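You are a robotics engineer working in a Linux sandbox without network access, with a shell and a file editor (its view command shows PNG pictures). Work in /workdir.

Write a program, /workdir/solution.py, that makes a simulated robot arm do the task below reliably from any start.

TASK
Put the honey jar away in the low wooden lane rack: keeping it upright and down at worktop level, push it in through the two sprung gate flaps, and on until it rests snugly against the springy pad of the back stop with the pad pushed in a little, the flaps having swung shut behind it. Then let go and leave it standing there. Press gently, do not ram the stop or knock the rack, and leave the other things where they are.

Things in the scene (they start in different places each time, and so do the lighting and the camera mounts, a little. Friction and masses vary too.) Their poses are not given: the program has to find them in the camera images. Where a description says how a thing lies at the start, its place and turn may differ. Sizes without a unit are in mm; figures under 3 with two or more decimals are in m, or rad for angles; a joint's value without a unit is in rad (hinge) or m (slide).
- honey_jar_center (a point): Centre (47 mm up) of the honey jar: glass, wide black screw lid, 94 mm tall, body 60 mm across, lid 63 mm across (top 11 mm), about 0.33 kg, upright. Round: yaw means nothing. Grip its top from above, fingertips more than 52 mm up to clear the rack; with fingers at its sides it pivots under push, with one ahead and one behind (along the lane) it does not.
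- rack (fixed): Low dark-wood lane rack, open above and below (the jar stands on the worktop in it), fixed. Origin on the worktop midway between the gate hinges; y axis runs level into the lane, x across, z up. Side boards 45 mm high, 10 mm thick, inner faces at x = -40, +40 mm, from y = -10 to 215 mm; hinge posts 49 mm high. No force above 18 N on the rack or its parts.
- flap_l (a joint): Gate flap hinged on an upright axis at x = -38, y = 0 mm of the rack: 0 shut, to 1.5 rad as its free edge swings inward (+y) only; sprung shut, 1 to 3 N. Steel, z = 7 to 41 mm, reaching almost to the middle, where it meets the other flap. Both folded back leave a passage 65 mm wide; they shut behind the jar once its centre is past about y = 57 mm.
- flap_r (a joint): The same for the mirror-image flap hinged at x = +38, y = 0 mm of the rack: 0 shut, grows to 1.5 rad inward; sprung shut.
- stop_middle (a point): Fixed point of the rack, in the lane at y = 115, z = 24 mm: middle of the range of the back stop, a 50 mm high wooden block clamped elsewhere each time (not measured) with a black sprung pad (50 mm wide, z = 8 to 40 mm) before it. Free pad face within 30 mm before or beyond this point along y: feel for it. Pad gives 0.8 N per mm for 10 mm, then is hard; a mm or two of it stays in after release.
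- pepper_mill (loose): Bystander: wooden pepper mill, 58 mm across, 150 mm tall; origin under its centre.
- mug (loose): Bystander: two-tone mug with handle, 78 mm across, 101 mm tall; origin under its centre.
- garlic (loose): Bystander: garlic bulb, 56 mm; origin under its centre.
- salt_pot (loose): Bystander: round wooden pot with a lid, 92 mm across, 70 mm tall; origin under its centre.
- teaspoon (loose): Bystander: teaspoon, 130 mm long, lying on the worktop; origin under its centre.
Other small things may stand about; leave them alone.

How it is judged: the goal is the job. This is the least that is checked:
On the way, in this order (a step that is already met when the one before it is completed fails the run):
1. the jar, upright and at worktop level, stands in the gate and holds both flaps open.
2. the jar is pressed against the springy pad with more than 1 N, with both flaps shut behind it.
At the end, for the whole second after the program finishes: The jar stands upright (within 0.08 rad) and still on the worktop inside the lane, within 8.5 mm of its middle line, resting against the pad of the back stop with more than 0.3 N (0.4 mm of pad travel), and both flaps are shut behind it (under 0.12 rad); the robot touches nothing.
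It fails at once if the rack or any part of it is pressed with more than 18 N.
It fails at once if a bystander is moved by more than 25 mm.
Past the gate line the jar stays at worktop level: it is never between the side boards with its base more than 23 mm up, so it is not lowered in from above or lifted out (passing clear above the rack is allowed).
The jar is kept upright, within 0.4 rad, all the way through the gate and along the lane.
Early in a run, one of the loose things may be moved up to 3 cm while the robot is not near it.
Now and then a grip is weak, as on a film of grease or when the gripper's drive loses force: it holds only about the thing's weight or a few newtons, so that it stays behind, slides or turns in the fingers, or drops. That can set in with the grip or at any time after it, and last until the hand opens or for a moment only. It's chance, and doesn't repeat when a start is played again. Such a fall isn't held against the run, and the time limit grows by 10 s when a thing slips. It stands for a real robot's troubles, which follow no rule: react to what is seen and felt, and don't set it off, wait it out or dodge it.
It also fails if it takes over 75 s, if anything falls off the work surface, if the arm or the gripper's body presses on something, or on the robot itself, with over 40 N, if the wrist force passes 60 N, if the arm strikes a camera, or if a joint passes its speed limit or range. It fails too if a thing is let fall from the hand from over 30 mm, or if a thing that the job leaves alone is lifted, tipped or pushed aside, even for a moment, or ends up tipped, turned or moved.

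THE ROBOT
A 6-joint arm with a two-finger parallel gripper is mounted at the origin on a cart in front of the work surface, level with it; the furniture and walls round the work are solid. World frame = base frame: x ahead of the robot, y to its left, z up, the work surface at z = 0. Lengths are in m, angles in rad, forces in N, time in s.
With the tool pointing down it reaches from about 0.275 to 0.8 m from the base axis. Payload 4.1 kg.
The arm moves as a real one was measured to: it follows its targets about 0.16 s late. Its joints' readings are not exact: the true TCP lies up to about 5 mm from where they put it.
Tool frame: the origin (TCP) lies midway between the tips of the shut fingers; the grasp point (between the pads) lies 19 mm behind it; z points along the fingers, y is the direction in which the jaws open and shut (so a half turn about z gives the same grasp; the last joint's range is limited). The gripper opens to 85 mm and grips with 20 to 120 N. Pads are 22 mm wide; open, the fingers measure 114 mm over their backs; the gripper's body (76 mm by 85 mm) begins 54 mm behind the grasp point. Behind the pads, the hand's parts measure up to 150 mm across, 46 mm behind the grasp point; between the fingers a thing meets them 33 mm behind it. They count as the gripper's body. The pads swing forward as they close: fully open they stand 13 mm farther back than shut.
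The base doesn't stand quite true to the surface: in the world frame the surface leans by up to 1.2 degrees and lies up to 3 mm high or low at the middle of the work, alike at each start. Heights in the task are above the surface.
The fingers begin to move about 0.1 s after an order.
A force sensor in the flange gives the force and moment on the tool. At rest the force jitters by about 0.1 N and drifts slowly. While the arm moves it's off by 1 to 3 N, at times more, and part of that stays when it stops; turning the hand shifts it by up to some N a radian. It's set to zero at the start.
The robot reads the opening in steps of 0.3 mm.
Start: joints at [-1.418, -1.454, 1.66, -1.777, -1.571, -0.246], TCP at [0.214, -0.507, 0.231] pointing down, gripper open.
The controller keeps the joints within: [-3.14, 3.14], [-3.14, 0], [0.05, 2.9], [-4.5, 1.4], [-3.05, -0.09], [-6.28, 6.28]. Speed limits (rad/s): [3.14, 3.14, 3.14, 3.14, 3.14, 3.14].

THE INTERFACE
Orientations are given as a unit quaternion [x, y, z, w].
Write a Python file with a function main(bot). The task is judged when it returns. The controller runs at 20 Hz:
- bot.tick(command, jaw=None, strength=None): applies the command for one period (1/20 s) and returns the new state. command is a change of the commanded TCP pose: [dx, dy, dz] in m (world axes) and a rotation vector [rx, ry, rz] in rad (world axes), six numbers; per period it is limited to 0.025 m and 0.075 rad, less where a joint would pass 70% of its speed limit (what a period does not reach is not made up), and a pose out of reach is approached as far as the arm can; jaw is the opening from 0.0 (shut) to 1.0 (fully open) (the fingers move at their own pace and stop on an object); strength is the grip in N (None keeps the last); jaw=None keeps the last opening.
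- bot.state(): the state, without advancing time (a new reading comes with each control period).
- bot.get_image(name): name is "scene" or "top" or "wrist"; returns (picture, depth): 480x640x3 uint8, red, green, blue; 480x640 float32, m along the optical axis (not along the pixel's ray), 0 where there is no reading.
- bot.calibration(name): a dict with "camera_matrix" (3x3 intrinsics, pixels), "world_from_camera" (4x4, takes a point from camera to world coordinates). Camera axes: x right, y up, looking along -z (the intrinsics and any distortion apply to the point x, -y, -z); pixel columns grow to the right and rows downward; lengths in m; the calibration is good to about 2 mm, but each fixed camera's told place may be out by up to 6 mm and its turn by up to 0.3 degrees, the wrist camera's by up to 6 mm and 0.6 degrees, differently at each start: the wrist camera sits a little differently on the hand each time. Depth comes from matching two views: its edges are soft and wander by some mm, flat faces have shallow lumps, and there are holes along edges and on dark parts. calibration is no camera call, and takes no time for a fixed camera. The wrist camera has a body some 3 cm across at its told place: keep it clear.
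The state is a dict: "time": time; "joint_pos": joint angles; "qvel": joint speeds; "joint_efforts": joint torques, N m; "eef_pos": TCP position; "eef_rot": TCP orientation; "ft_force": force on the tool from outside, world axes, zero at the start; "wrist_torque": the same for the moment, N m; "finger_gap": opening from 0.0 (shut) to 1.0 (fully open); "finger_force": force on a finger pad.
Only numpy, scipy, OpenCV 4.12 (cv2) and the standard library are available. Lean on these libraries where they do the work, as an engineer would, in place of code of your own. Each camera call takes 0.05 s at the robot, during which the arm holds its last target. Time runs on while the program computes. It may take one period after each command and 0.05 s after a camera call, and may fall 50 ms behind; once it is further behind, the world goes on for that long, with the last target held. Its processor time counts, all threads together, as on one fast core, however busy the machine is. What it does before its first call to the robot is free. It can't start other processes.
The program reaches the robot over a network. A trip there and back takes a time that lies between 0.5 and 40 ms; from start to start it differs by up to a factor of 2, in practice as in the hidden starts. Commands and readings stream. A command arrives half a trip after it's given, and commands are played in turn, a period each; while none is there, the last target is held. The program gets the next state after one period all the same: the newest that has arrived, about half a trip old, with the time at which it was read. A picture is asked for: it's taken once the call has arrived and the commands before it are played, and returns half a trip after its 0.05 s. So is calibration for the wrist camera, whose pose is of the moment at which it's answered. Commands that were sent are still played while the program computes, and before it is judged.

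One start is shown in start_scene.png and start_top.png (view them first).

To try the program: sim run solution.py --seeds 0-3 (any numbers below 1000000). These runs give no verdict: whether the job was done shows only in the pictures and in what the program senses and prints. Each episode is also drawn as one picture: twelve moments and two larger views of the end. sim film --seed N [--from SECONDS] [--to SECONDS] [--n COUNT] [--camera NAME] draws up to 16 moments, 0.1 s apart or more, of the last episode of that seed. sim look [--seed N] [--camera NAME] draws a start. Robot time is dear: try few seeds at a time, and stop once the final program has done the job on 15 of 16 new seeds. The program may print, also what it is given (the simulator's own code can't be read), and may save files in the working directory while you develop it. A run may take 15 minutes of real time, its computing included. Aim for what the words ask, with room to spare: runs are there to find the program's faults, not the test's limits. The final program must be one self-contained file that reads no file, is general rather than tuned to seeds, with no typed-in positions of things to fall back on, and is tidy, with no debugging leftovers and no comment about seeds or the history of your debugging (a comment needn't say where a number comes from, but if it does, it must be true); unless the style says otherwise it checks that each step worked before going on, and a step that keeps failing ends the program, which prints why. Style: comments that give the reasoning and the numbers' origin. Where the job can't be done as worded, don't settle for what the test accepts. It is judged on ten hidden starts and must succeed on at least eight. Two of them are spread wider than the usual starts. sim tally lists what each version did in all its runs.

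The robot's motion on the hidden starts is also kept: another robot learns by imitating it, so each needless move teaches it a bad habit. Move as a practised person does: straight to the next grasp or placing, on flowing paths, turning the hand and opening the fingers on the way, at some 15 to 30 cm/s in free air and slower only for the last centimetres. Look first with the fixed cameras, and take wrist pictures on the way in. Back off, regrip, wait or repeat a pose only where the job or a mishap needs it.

View /workdir/start_scene.png

View /workdir/start_top.png

```bash
cd /workdir; ls -la; sim --help; python3 -c "import sys,numpy,scipy,cv2;print(sys.version,numpy.__version__,scipy.__version__)"; nproc; python3 -c "import matplotlib"
```

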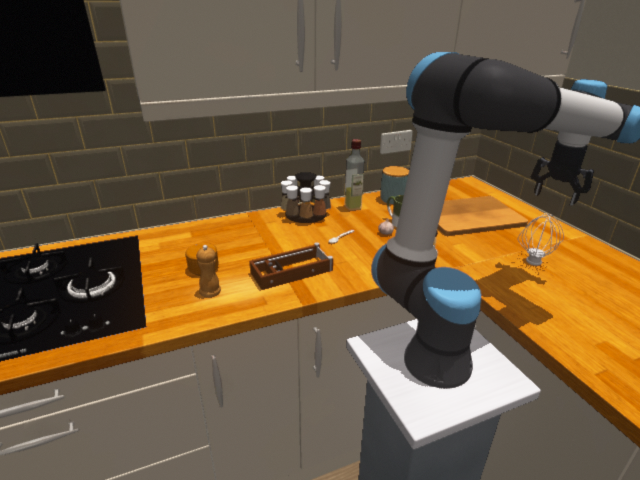

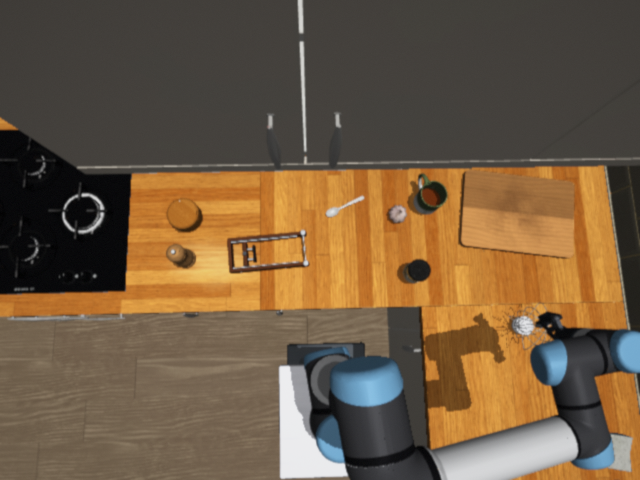

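```text
total 732
drwxr-xr-x  3 agent agent   4096 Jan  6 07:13 .
drwxr-xr-x 23 root  root    4096 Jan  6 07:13 ..
drwxr-xr-x  2 agent agent   4096 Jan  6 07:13 pics
-rw-r--r--  1 agent agent 386349 Jan  1  1970 start_scene.png
-rw-r--r--  1 agent agent 345742 Jan  1  1970 start_top.png
usage: sim [-h] {run,look,film,tally} ...

positional arguments:
  {run,look,film,tally}

options:
  -h, --help            show this help message and exit
3.13.15 (main, Aug  5 2026, 12:25:43) [GCC 15.3.0] 2.3.5 1.16.1
4
Traceback (most recent call last):
  File "<string>", line 1, in <module>
    import matplotlib
ModuleNotFoundError: No module named 'matplotlib'
```

```bash
cd /workdir; for c in run look film tally; do sim $c --help; done; for s in 1 2 3 4 5 6; do sim look --seed $s --camera top; done; ls pics
```

```text
usage: sim run [-h] [--seeds SEEDS] [--film] program

positional arguments:
  program

options:
  -h, --help     show this help message and exit
  --seeds SEEDS
  --film
usage: sim look [-h] [--seed SEED] [--camera CAMERA]

options:
  -h, --help       show this help message and exit
  --seed SEED
  --camera CAMERA
usage: sim film [-h] [--seed SEED] [--from START] [--to STOP] [--n N]
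                [--camera CAMERA]

options:
  -h, --help       show this help message and exit
  --seed SEED
  --from START
  --to STOP
  --n N
  --camera CAMERA
usage: sim tally [-h] [program]

positional arguments:
  program

options:
  -h, --help  show this help message and exit
picture: /workdir/pics/look_1.png
picture: /workdir/pics/look_2.png
picture: /workdir/pics/look_3.png
picture: /workdir/pics/look_4.png
picture: /workdir/pics/look_5.png
picture: /workdir/pics/look_6.png
look_1.png
look_2.png
look_3.png
look_4.png
look_5.png
look_6.png
```

```bash
cd /workdir; for s in 7 8 9 10 11 12; do sim look --seed $s --camera top; done >/dev/null; python3 -c "
import cv2,numpy as np
im=[cv2.imread(f'pics/look_{i}.png') for i in range(1,13)]
print(im[0].shape)
im=[i[130:370] for i in im]
cv2.imwrite('m.png',np.vstack([np.hstack(im[i:i+3]) for i in (0,3,6,9)]))"
cat > cap.py <<'E'
import numpy as np, time
def main(bot):
    d={}
    for n in ('top','scene','wrist'):
        p,z=bot.get_image(n); c=bot.calibration(n)
        d[n+'_p']=p; d[n+'_z']=z; d[n+'_K']=np.array(c['camera_matrix']); d[n+'_T']=np.array(c['world_from_camera'])
        print(n,c)
    print(bot.state())
    np.savez_compressed('/workdir/data/cap_%d.npz'%int(abs(d['top_T'][0,3])*1e7),**d)
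E
mkdir -p data; sim run cap.py --seeds 0; ls data
```

View /workdir/m.png

```text
(480, 640, 3)
seed 0: ran (1.85 s, 0.36 s of it while the program computed)
  peaks (forces smoothed over 0.04 s; joint_speed as a share of its limit): {'wrist_N': 0.02, 'joint_speed': 0.0}
  printed:
    top {'camera_matrix': array([[465.12303009,   0.        , 321.54198771],
           [  0.        , 465.12303009, 232.17984422],
           [  0.        ,   0.        ,   1.        ]]), 'world_from_camera': array([[ 0.00253722,  0.98227152, -0.18744661,  0.29312805],
           [-0.99977686,  0.00642268,  0.02012394,  0.09073238],
           [ 0.02097108,  0.18735372,  0.98206863,  1.35086943],
           [ 0.        ,  0.        ,  0.        ,  1.        ]])}
    scene {'camera_matrix': array([[429.55381021,   0.        , 321.66938559],
           [  0.        , 429.55381021, 238.72240617],
           [  0.        ,   0.        ,   1.        ]]), 'world_from_camera': array([[-0.41861787,  0.43600149, -0.79665662, -0.56397345],
           [-0.90809828, -0.21139049,  0.36148523,  0.51687527],
           [-0.01079754,  0.87476669,  0.48442404,  0.70586956],
           [ 0.        ,  0.        ,  0.        ,  1.        ]])}
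    wrist {'camera_matrix': array([[338.44467959,   0.        , 315.19682792],
           [  0.        , 338.44467959, 241.68786472],
           [  0.        ,   0.        ,   1.        ]]), 'world_from_camera': array([[-9.21611328e-01,  3.69774408e-01,  1.17895915e-01,
             2.52221693e-01],
           [-3.88114050e-01, -8.78226027e-01, -2.79439672e-01,
            -5.74361871e-01],
           [ 2.09622312e-04, -3.03291828e-01,  9.52897698e-01,
             3.73768121e-01],
           [ 0.00000000e+00,  0.00000000e+00,  0.00000000e+00,
             1.00000000e+00]])}
    {'time': 0.1917, 'joint_pos': array([-1.4181  , -1.4535  ,  1.659996, -1.777296, -1.5708  , -0.246096]), 'qvel': array([ 9.49254041e-05, -9.50409125e-04, -4.13082346e-04, -1.81658381e-04,
           -5.79579389e-06, -4.61295233e-05]), 'joint_efforts': array([  0.26937003, -28.82573075, -22.64469897,  -2.51609104,
             0.07472924,   0.04136861]), 'eef_pos': array([ 0.21357343, -0.50682161,  0.23130766]), 'eef_rot': array([ 8.33158364e-01, -5.53034484e-01, -1.21251654e-07,  2.59451651e-06]), 'ft_force': array([0.07982733, 0.03455671, 0.00331168]), 'wrist_torque': array([-0.00396298,  0.00057239, -0.00572822]), 'finger_force': 0.0, 'finger_gap': 0.9986416861826697}
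1 run
cap_2931280.npz
```

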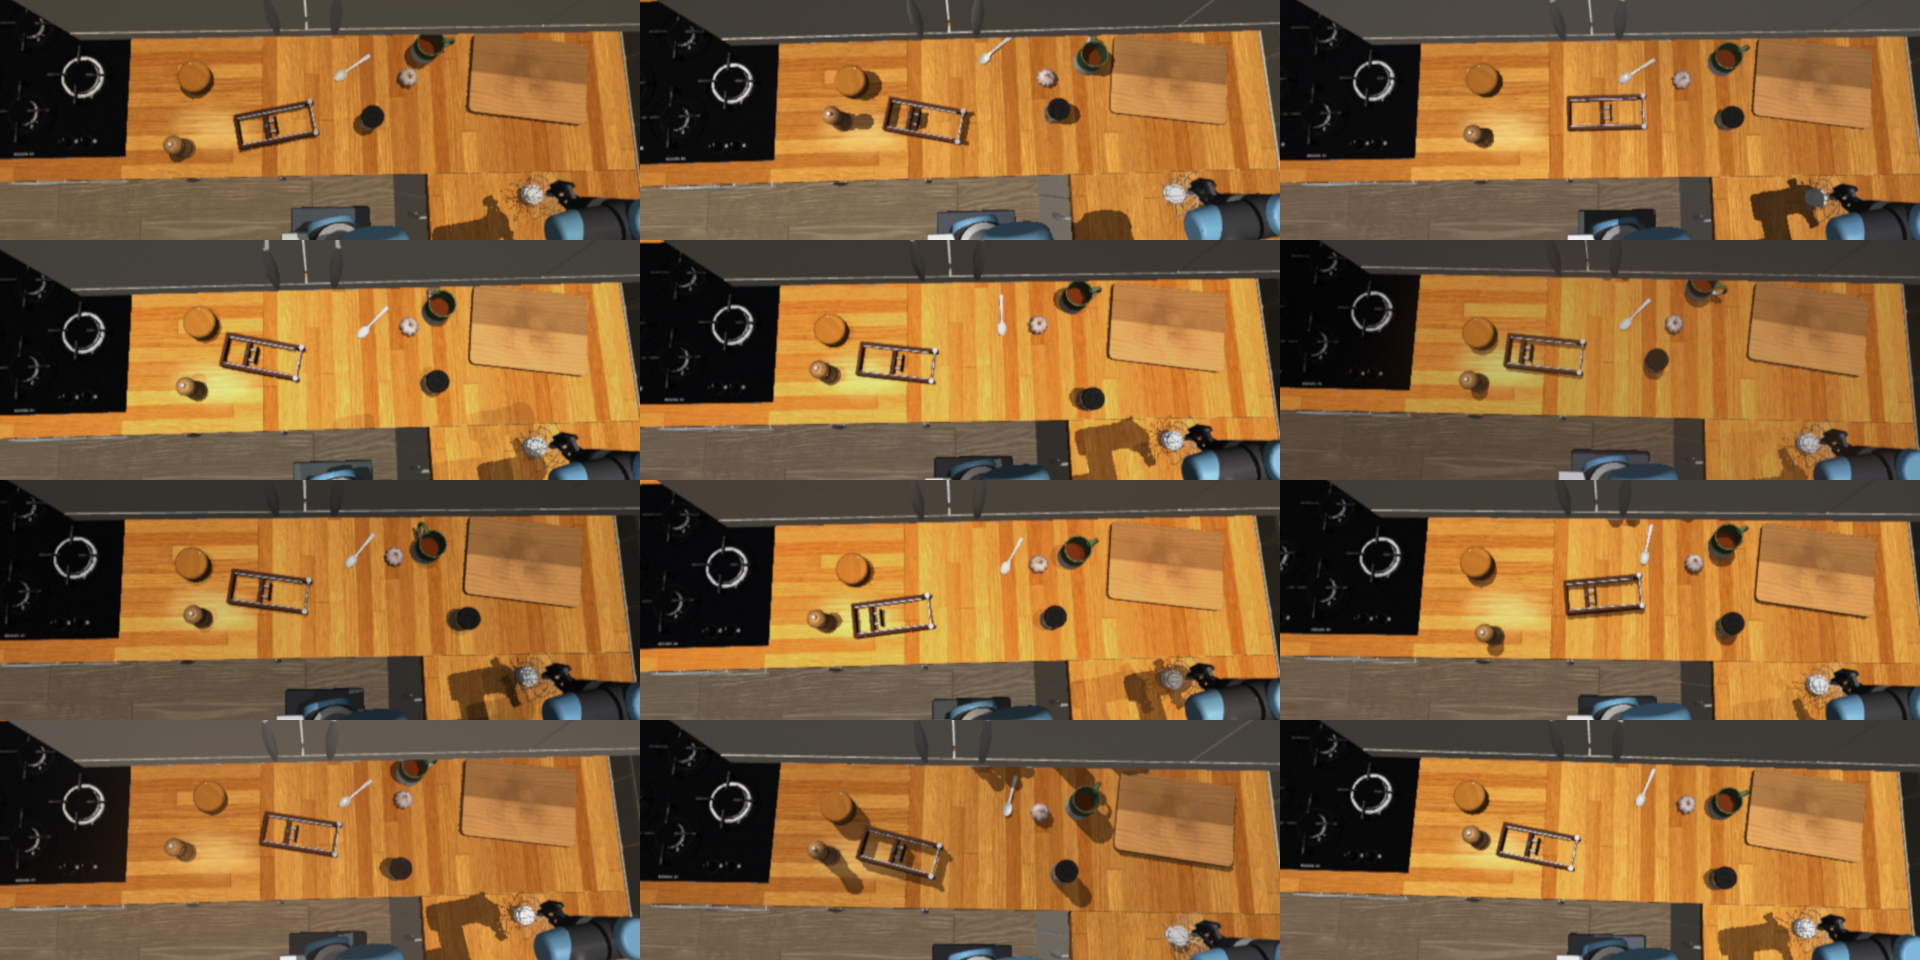

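```bash
cd /workdir; cat > u.py <<'E'
import numpy as np,cv2
def cloud(z,K,T):
    v,u=np.mgrid[:480,:640]
    P=np.stack([(u-K[0,2])/K[0,0]*z,-(v-K[1,2])/K[1,1]*z,-z],-1)
    return P@T[:3,:3].T+T[:3,3]
def hv(P,z,lo=-0.02,hi=0.12):
    h=cv2.applyColorMap(np.clip((P[...,2]-lo)/(hi-lo)*255,0,255).astype(np.uint8),cv2.COLORMAP_TURBO); h[z==0]=0; return h
E
python3 -c "
from u import *
import glob
d=np.load(glob.glob('data/cap*')[0])
rows=[]
for n in ('top','scene','wrist'):
    P=cloud(d[n+'_z'],d[n+'_K'],d[n+'_T']); rows.append(np.hstack([d[n+'_p'][...,::-1],hv(P,d[n+'_z'])]))
    if n=='top':
        c=lambda a:cv2.resize(a[160:320,150:470],None,fx=4,fy=4,interpolation=cv2.INTER_NEAREST)
        cv2.imwrite('b.png',np.vstack([c(d[n+'_p'][...,::-1]),c(hv(P,d[n+'_z']))]))
        for p in [(270,418),(250,270),(250,305),(195,430),(255,180),(170,300),(300,300),(325,523),(150,300),(130,272)]: print(p,P[p])
    if n=='scene':
        for p in [(110,200),(100,300),(90,400),(60,335),(160,355),(185,305),(220,540)]: print(p,P[p])
cv2.imwrite('m.png',np.vstack(rows))
"
```

View /workdir/m.png

View /workdir/b.png

```text
(270, 418) [ 0.4398947  -0.21879055  0.00276976]
(250, 270) [0.49599212 0.2134002  0.00564449]
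(250, 305) [0.49658046 0.11136913 0.00560785]
(195, 430) [ 0.66412025 -0.26102972  0.01168086]
(255, 180) [ 0.48151919  0.47682055 -0.00632804]
(170, 300) [0.58762387 0.11572221 0.46547608]
(300, 300) [0.35206125 0.12446485 0.000762  ]
(325, 523) [ 0.2832623  -0.50888958  0.01769948]
(150, 300) [0.58316032 0.11268496 0.58742487]
(130, 272) [0.58090033 0.15341715 0.67733569]
(110, 200) [0.56883536 0.3353278  0.46842058]
(100, 300) [0.57103825 0.06226548 0.4674272 ]
(90, 400) [0.15103304 0.02426832 0.55525954]
(60, 335) [ 0.56389517 -0.04131355  0.56469278]
(160, 355) [ 0.91692306 -0.30892557  0.13576473]
(185, 305) [ 0.77521143 -0.02761536  0.12753951]
(220, 540) [ 0.2815059  -0.65027246  0.07229449]
```

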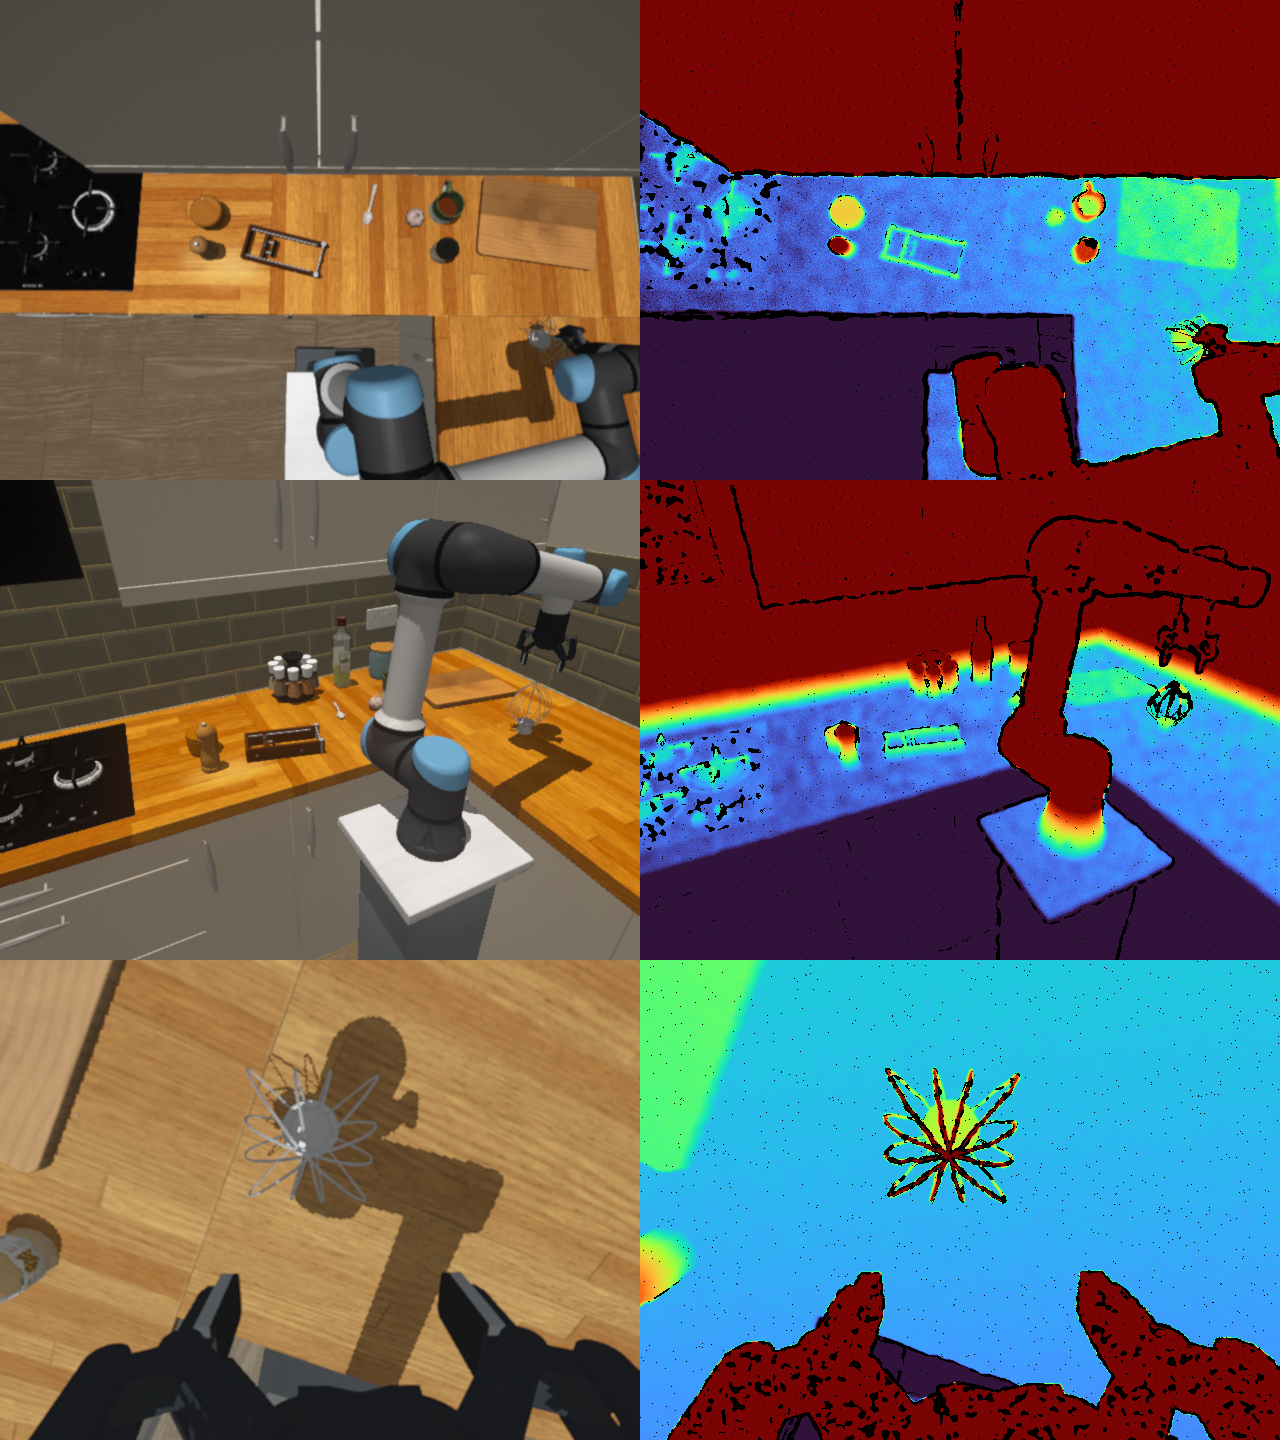

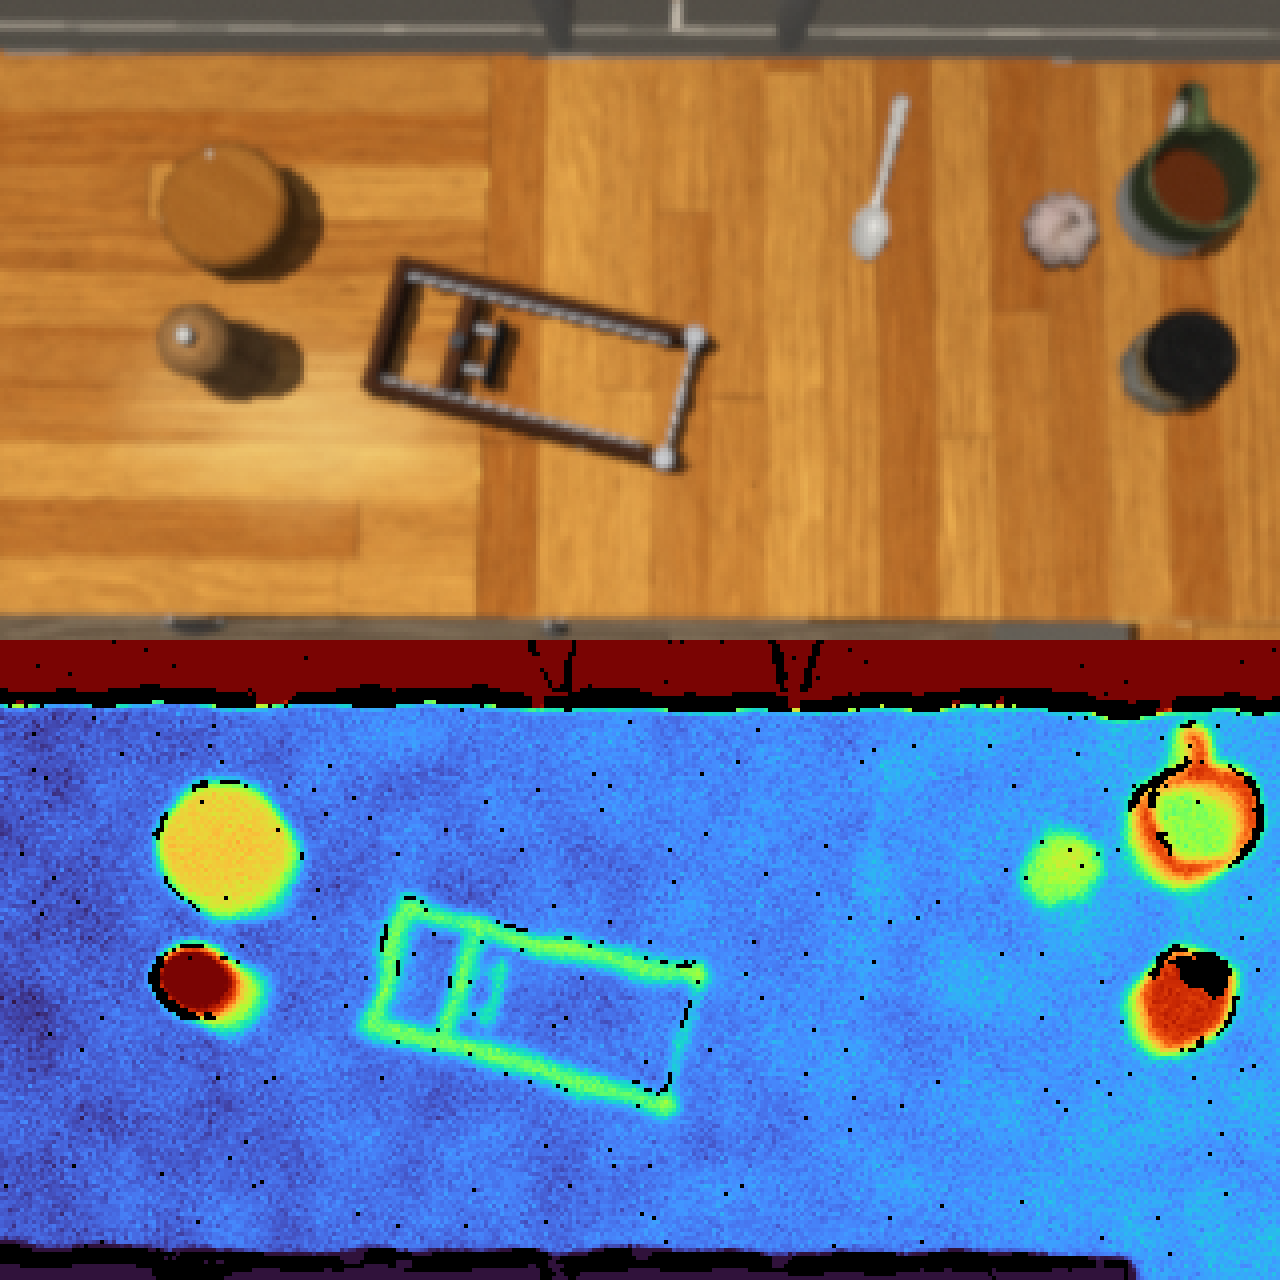

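```bash
cd /workdir; cat > rec.py <<'E'
import numpy as np, pickle, time
class Rec:
    def __init__(s,bot): s.b=bot; s.log=[]; s.im=[]; s.cal=[]
    def tick(s,c,jaw=None,strength=None):
        st=s.b.tick(c,jaw,strength); s.log.append(dict(st,cmd=np.array(c),jaw=jaw)); return st
    def state(s): return s.b.state()
    def get_image(s,n):
        a=s.b.state(); p,z=s.b.get_image(n); s.im.append(dict(n=n,p=p,z=z,before=a,after=s.b.state(),i=len(s.log))); return p,z
    def calibration(s,n):
        c=s.b.calibration(n); s.cal.append(dict(c,n=n,st=s.b.state())); return c
    def save(s,tag):
        key=int(abs([c for c in s.cal if c['n']=='top'][0]['world_from_camera'][0,3])*1e6)
        pickle.dump(dict(log=s.log,im=s.im,cal=s.cal),open(f'/workdir/data/{tag}_{key}.pkl','wb')); print('saved',tag,key)
E
cat > e1.py <<'E'
import numpy as np
from scipy.spatial.transform import Rotation as R
exec(open('/workdir/rec.py').read())
def main(b):
    bot=Rec(b)
    for n in('top','wrist'): bot.get_image(n); bot.calibration(n)
    s=bot.state(); cur=[s['eef_pos'].copy(),R.from_quat(s['eef_rot'])]
    def go(p,yaw,T,pic=()):
        p0,r0=cur; r1=R.from_euler('z',yaw)*R.from_quat([1,0,0,0]); rv=(r1*r0.inv()).as_rotvec()
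        n=int(T*20); l=0
        for i in range(1,n+1):
            u=i/n; u=u*u*(3-2*u); bot.tick(np.r_[(np.array(p)-p0)*(u-l),rv*(u-l)]); l=u
            if i in pic: bot.get_image('wrist')
        cur[:]=np.array(p),r1
    def hold(n,**k):
        for i in range(n): bot.tick(np.zeros(6),**k)
    def pic(): bot.get_image('wrist'); bot.calibration('wrist')
    y=-0.24
    go([0.42,-0.32,0.18],y,1.5,pic=(15,22)); hold(8); pic()
    go([0.495,-0.285,0.12],y,0.8); hold(8); pic()
    go([0.44,-0.15,0.125],y,1.0); go([0.445,0.0,0.125],y,1.0); hold(8); pic()
    go([0.455,0.01,0.075],y,0.7); hold(8); pic()
    go([0.48,0.14,0.085],y,3); hold(8); pic()
    bot.save('e1')
E
sim run e1.py --seeds 0
python3 -c "
from u import *
import glob,pickle
d=pickle.load(open(glob.glob('data/e1*')[0],'rb'))
for i in d['im']: print(i['n'],i['before']['time'],i['after']['time'],d['log'][min(i['i'],len(d['log'])-1)]['time'],i['before']['eef_pos'],i['after']['eef_pos'])
print([round(l['time'],3) for l in d['log'][:30]])
im=[i['p'][...,::-1] for i in d['im'][2:]]
cv2.imwrite('m.png',np.vstack([np.hstack(im[1:4]),np.hstack(im[4:7])]))
"
```

View /workdir/m.png

```text
seed 0: ran (11.98 s, 0.05 s of it while the program computed)
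  peaks (forces smoothed over 0.04 s; joint_speed as a share of its limit): {'wrist_N': 1.53, 'joint_speed': 0.16}
  printed:
    saved e1 293128
seed 0 drawn, picture: /workdir/pics/film_2_0.png
1 run
top 0.0 0.0583 0.1833 [ 0.21357343 -0.50682161  0.23130766] [ 0.21357343 -0.50682161  0.23130766]
wrist 0.0583 0.125 0.1833 [ 0.21357343 -0.50682161  0.23130766] [ 0.21357343 -0.50682161  0.23130766]
wrist 0.8833 0.9417 0.9917 [ 0.28525615 -0.44266335  0.21359958] [ 0.29670708 -0.43234746  0.21075913]
wrist 1.2917 1.3583 1.4083 [ 0.35540441 -0.37918461  0.19615617] [ 0.36741627 -0.36831658  0.19322239]
wrist 2.1583 2.225 2.2833 [ 0.41993411 -0.32005503  0.1800089 ] [ 0.41997338 -0.32002103  0.18000467]
wrist 3.4333 3.5 3.5583 [ 0.49491724 -0.28502292  0.1200476 ] [ 0.49496287 -0.28500645  0.12001464]
wrist 5.9083 5.9667 6.0333 [ 4.44999275e-01 -9.76361110e-05  1.24998474e-01] [ 4.45003588e-01 -4.90366779e-05  1.25003794e-01]
wrist 7.0833 7.15 7.2083 [0.45497434 0.00999049 0.0750528 ] [0.45498904 0.01000057 0.07502109]
wrist 10.5583 10.625 10.5583 [0.47999608 0.13998853 0.0849927 ] [0.48000038 0.13999437 0.08499775]
[0.183, 0.233, 0.283, 0.333, 0.383, 0.433, 0.483, 0.533, 0.583, 0.633, 0.683, 0.733, 0.783, 0.833, 0.883, 0.992, 1.042, 1.092, 1.142, 1.192, 1.242, 1.292, 1.408, 1.458, 1.508, 1.558, 1.608, 1.658, 1.708, 1.758]
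```

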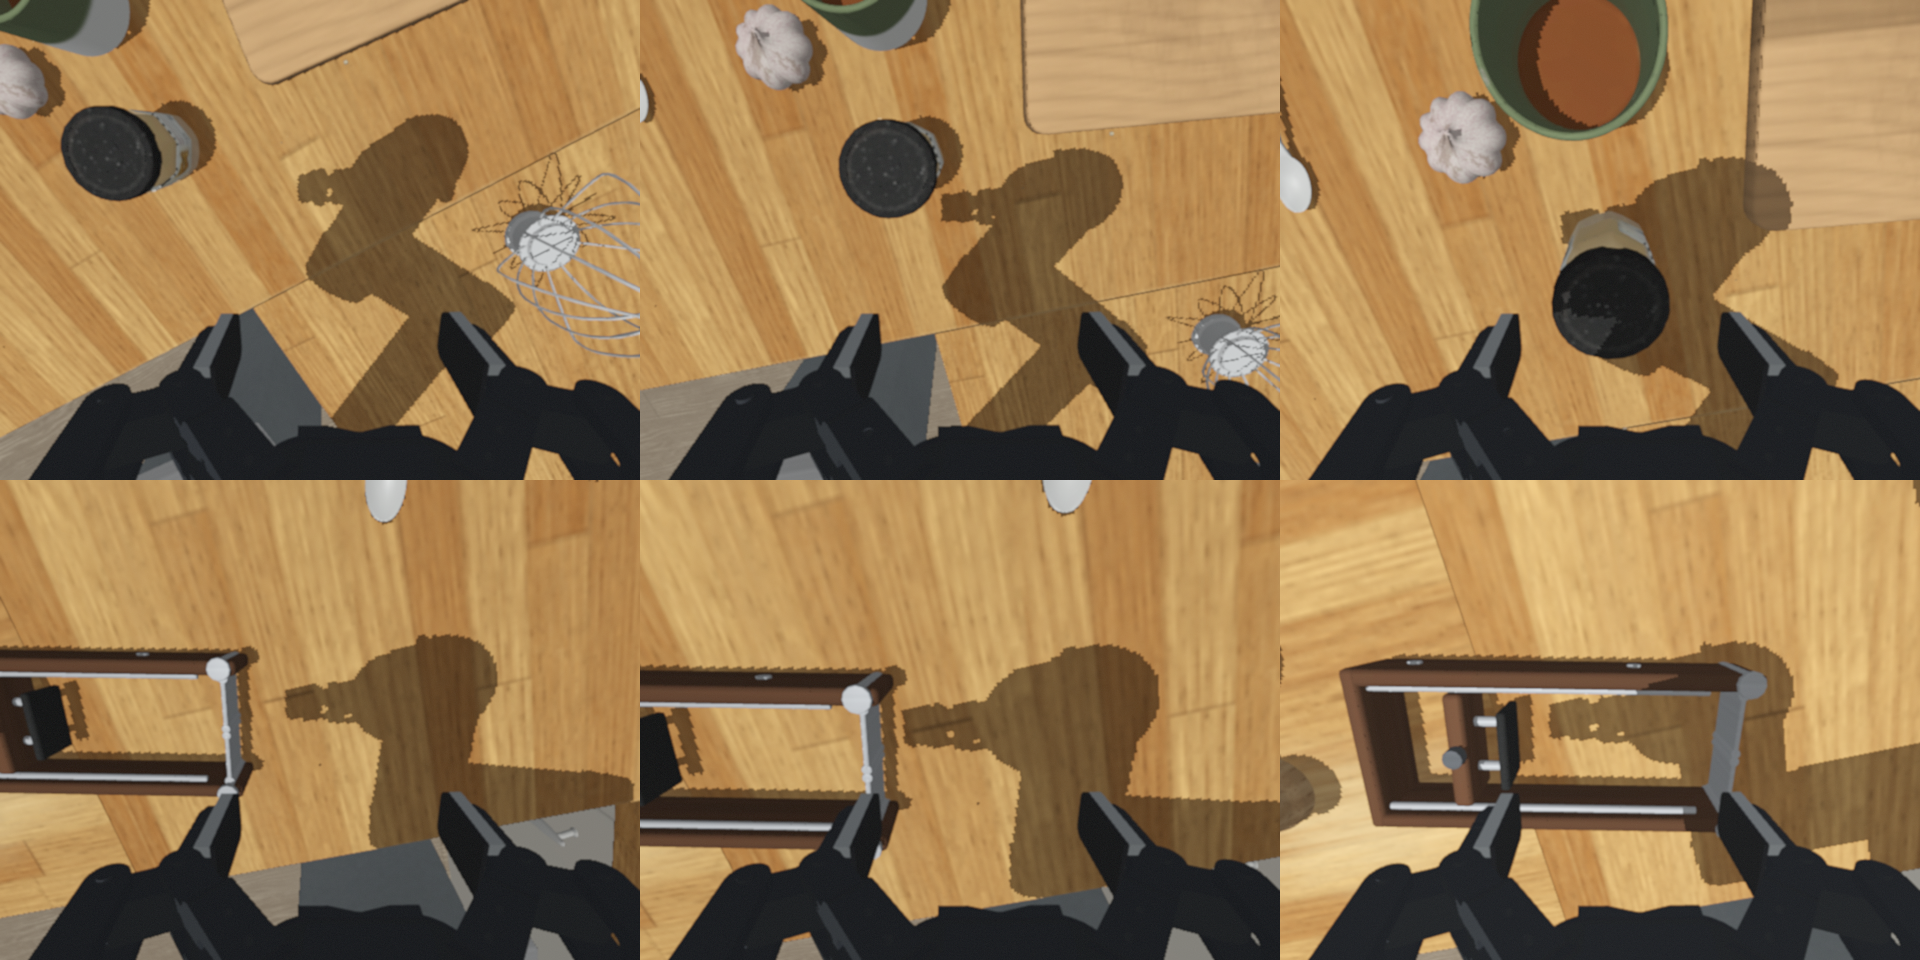

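```bash
cd /workdir; cat > a1.py <<'E'
from u import *
import glob,pickle
from scipy.spatial.transform import Rotation as R
np.set_printoptions(precision=4,suppress=True)
d=pickle.load(open(glob.glob('data/e1*')[0],'rb'))
def pose(s):
    T=np.eye(4);T[:3,:3]=R.from_quat(s['eef_rot']).as_matrix();T[:3,3]=s['eef_pos'];return T
for c in d['cal'][1:]: X=np.linalg.inv(pose(c['st']))@c['world_from_camera']; print(X[:3,3],R.from_matrix(X[:3,:3]).as_euler('xyz',degrees=True))
K=c['camera_matrix']
def plane(P,z):
    Q=P[(z>0)&(abs(P[...,2])<0.025)&(P[...,0]>.33)&(P[...,0]<.7)&(abs(P[...,1])<.5)][::7]
    A=np.c_[Q[:,0]-.45,Q[:,1],np.ones(len(Q))];m=np.ones(len(Q),bool)
    for t in (.01,.005,.003,.003): w=np.linalg.lstsq(A[m],Q[m,2],rcond=None)[0]; m=abs(A@w-Q[:,2])<t
    return w,(A@w-Q[:,2])[m].std()
i=d['im'][0];c=d['cal'][0];print(plane(cloud(i['z'],c['camera_matrix'],c['world_from_camera']),i['z']))
rows=[]
for k,i in enumerate(d['im'][1:]):
    T=pose(i['after'])@X;P=cloud(i['z'],K,T);print(plane(P,i['z']))
    if k in(4,5,7):
        rows.append(np.hstack([i['p'][...,::-1],hv(P,i['z'],-.01,.1)]))
cv2.imwrite('m.png',np.vstack(rows))
i=d['im'][1]
cv2.imwrite('b.png',cv2.resize(i['p'][290:400,170:520,::-1],None,fx=4,fy=4,interpolation=cv2.INTER_CUBIC))
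for l in d['log'][::4]: print(round(l['time'],2),l['eef_pos'],l['ft_force'],l['wrist_torque'])
E
python3 a1.py
```

View /workdir/m.png

View /workdir/b.png

```text
[ 0.0772 -0.0094 -0.1425] [162.3444   0.0117  90.0126]
[ 0.0772 -0.0094 -0.1425] [162.3447   0.0116  90.0124]
[ 0.0772 -0.0094 -0.1425] [162.3441   0.0113  90.0121]
[ 0.0773 -0.0094 -0.1425] [162.3444   0.0115  90.0128]
[ 0.0772 -0.0094 -0.1425] [162.3442   0.0115  90.0124]
[ 0.0772 -0.0094 -0.1425] [162.3442   0.0116  90.0117]
(array([ 0.0037, -0.0172,  0.0044]), np.float64(0.001647645419839195))
(array([ 0.0107, -0.0201,  0.0067]), np.float64(0.0007883847789688823))
(array([ 0.0103, -0.0175,  0.0048]), np.float64(0.000782818733468199))
(array([ 0.0092, -0.0164,  0.0045]), np.float64(0.0007682265457410748))
(array([ 0.007 , -0.0163,  0.0066]), np.float64(0.0007609867923588702))
(array([ 0.0081, -0.0157,  0.0067]), np.float64(0.0007069374544605161))
(array([ 0.0098, -0.0131,  0.0054]), np.float64(0.0007301459892375815))
(array([ 0.0097, -0.0128,  0.0052]), np.float64(0.0006893360783845802))
(array([ 0.0104, -0.0109,  0.0044]), np.float64(0.0007025959427385239))
0.18 [ 0.2136 -0.5068  0.2313] [0.0567 0.1304 0.0166] [0.002  0.0024 0.0053]
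0.38 [ 0.2173 -0.5035  0.2303] [-1.7914 -0.3177  0.6748] [-0.0442  0.0833 -0.0067]
0.58 [ 0.2353 -0.4874  0.2259] [-3.8702 -0.1457 -0.9902] [-0.0446  0.1232  0.009 ]
0.78 [ 0.2665 -0.4595  0.2182] [-4.437   0.1397  0.4   ] [-0.0085  0.1259  0.0078]
1.04 [ 0.3116 -0.4186  0.2071] [-4.9179  0.0486  0.6661] [-0.0607  0.2339  0.0226]
1.24 [ 0.346  -0.3877  0.1985] [-6.8861  0.267  -0.2075] [-0.02    0.2071  0.0354]
1.51 [ 0.3852 -0.3519  0.1887] [-6.5439 -1.2908 -0.5287] [-0.0793  0.2631  0.0443]
1.71 [ 0.4079 -0.3312  0.183 ] [-6.9496 -1.449  -0.3916] [-0.0215  0.2108  0.0551]
1.91 [ 0.4185 -0.3214  0.1804] [-7.6309 -2.3541 -0.432 ] [-0.0476  0.2359  0.0634]
2.11 [ 0.4199 -0.3201  0.18  ] [-8.3922 -1.97   -0.6933] [-0.0692  0.2727  0.0685]
2.38 [ 0.4207 -0.3197  0.1795] [-9.086  -2.4896 -0.7823] [-0.0971  0.3355  0.066 ]
2.58 [ 0.4324 -0.3145  0.1703] [-8.6317 -2.2775  0.5664] [-0.0837  0.3226  0.0627]
2.78 [ 0.4566 -0.3033  0.151 ] [-7.0928 -2.0565 -1.564 ] [-0.0783  0.2804  0.0602]
2.98 [ 0.4812 -0.2916  0.1311] [-8.037  -2.7432 -0.0477] [-0.0436  0.2367  0.0675]
3.18 [ 0.4932 -0.2858  0.1213] [-8.071  -2.5744 -0.4855] [-0.0625  0.2381  0.0567]
3.38 [ 0.4948 -0.285   0.1201] [-8.5366 -2.3598  0.0328] [-0.0719  0.2809  0.058 ]
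3.66 [ 0.4947 -0.2842  0.12  ] [-8.3553 -3.098  -0.3731] [-0.1427  0.2475  0.0541]
3.86 [ 0.4889 -0.2701  0.1205] [-7.5458 -3.2496 -0.2266] [-0.1738  0.2424  0.0491]
4.06 [ 0.4762 -0.2383  0.1218] [-7.6072 -2.9485  1.0313] [-0.0992  0.2577  0.0586]
4.26 [ 0.4605 -0.1996  0.1234] [-7.3901 -3.5168  0.3945] [-0.0735  0.2765  0.0489]
4.46 [ 0.4471 -0.1669  0.1245] [-7.1896 -1.5478 -0.5314] [-0.004   0.2717  0.0579]
4.66 [ 0.441  -0.1512  0.125 ] [-8.0687 -3.0961 -0.4141] [-0.1069  0.2935  0.0607]
4.86 [ 0.4407 -0.1336  0.125 ] [-7.74   -4.0406 -0.6287] [-0.1725  0.2727  0.0558]
5.06 [ 0.4421 -0.0982  0.125 ] [-7.8912 -3.8361 -1.0453] [-0.1206  0.2575  0.0533]
5.26 [ 0.4436 -0.0553  0.1251] [-7.667  -3.4737  0.3667] [-0.0667  0.2605  0.0608]
5.46 [ 0.4447 -0.0189  0.125 ] [-8.7994 -2.0905  0.0155] [0.0097 0.2667 0.0646]
5.66 [ 0.445  -0.0024  0.125 ] [-7.7516 -2.0941 -0.1739] [-0.0264  0.2684  0.0557]
5.86 [ 0.445  -0.0002  0.125 ] [-7.8152 -2.2194 -0.3012] [-0.0705  0.2477  0.0558]
6.13 [0.4452 0.0001 0.1245] [-8.3156 -2.6495 -0.1494] [-0.0775  0.2753  0.062 ]
6.33 [0.4472 0.002  0.1147] [-8.5945 -2.6069  1.0625] [-0.071   0.2664  0.0634]
6.53 [0.451  0.0058 0.0957] [-8.9859 -3.1247  0.1337] [-0.072   0.2651  0.0501]
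6.73 [0.4541 0.009  0.0797] [-8.0088 -2.4896 -0.1973] [-0.0604  0.2552  0.0593]
6.93 [0.4549 0.0099 0.0754] [-8.2126 -1.7693  0.4628] [-0.0456  0.2604  0.0598]
7.21 [0.455 0.01  0.075] [-8.5984 -1.9794  0.1982] [-0.0589  0.2765  0.07  ]
7.41 [0.4551 0.0106 0.075 ] [-8.4848 -2.2625  0.1563] [-0.0837  0.2806  0.0622]
7.61 [0.4557 0.0137 0.0753] [-7.886  -2.2156 -0.5095] [-0.0878  0.2541  0.067 ]
7.81 [0.4568 0.0195 0.0757] [-7.6379 -2.3082 -0.5736] [-0.0976  0.2657  0.0507]
8.01 [0.4584 0.0277 0.0764] [-8.4467 -2.8405 -0.2288] [-0.0904  0.2651  0.057 ]
8.21 [0.4603 0.0377 0.0771] [-9.1463 -2.2732  0.5144] [-0.0902  0.2753  0.0697]
8.41 [0.4626 0.0491 0.078 ] [-8.4307 -2.6388 -0.0377] [-0.0729  0.2783  0.0556]
8.61 [0.4649 0.0615 0.079 ] [-8.2401 -3.4784 -1.0558] [-0.0865  0.2725  0.0607]
8.81 [0.4674 0.0743 0.0799] [-7.9416 -2.3569 -0.6914] [-0.0687  0.2678  0.0595]
9.01 [0.4699 0.0872 0.0809] [-8.4139 -2.8185  0.3612] [-0.0782  0.2762  0.0582]
9.21 [0.4723 0.0997 0.0819] [-8.7619 -3.3532 -0.6769] [-0.0779  0.2643  0.0584]
9.41 [0.4745 0.1112 0.0828] [-8.799  -2.6769  0.3979] [-0.0775  0.2871  0.0562]
9.61 [0.4765 0.1214 0.0836] [-7.4433 -3.0626  0.6067] [-0.0808  0.2686  0.0607]
9.81 [0.478  0.1298 0.0842] [-8.0118 -2.8766  0.0316] [-0.0797  0.2546  0.0575]
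10.01 [0.4792 0.1358 0.0847] [-8.7986 -2.4511 -0.7926] [-0.0809  0.2729  0.0632]
10.21 [0.4798 0.1392 0.0849] [-8.2019 -2.2341 -0.4415] [-0.0592  0.2797  0.06  ]
10.41 [0.48   0.1399 0.085 ] [-8.1215 -2.6146 -0.1311] [-0.074   0.2564  0.0632]
```

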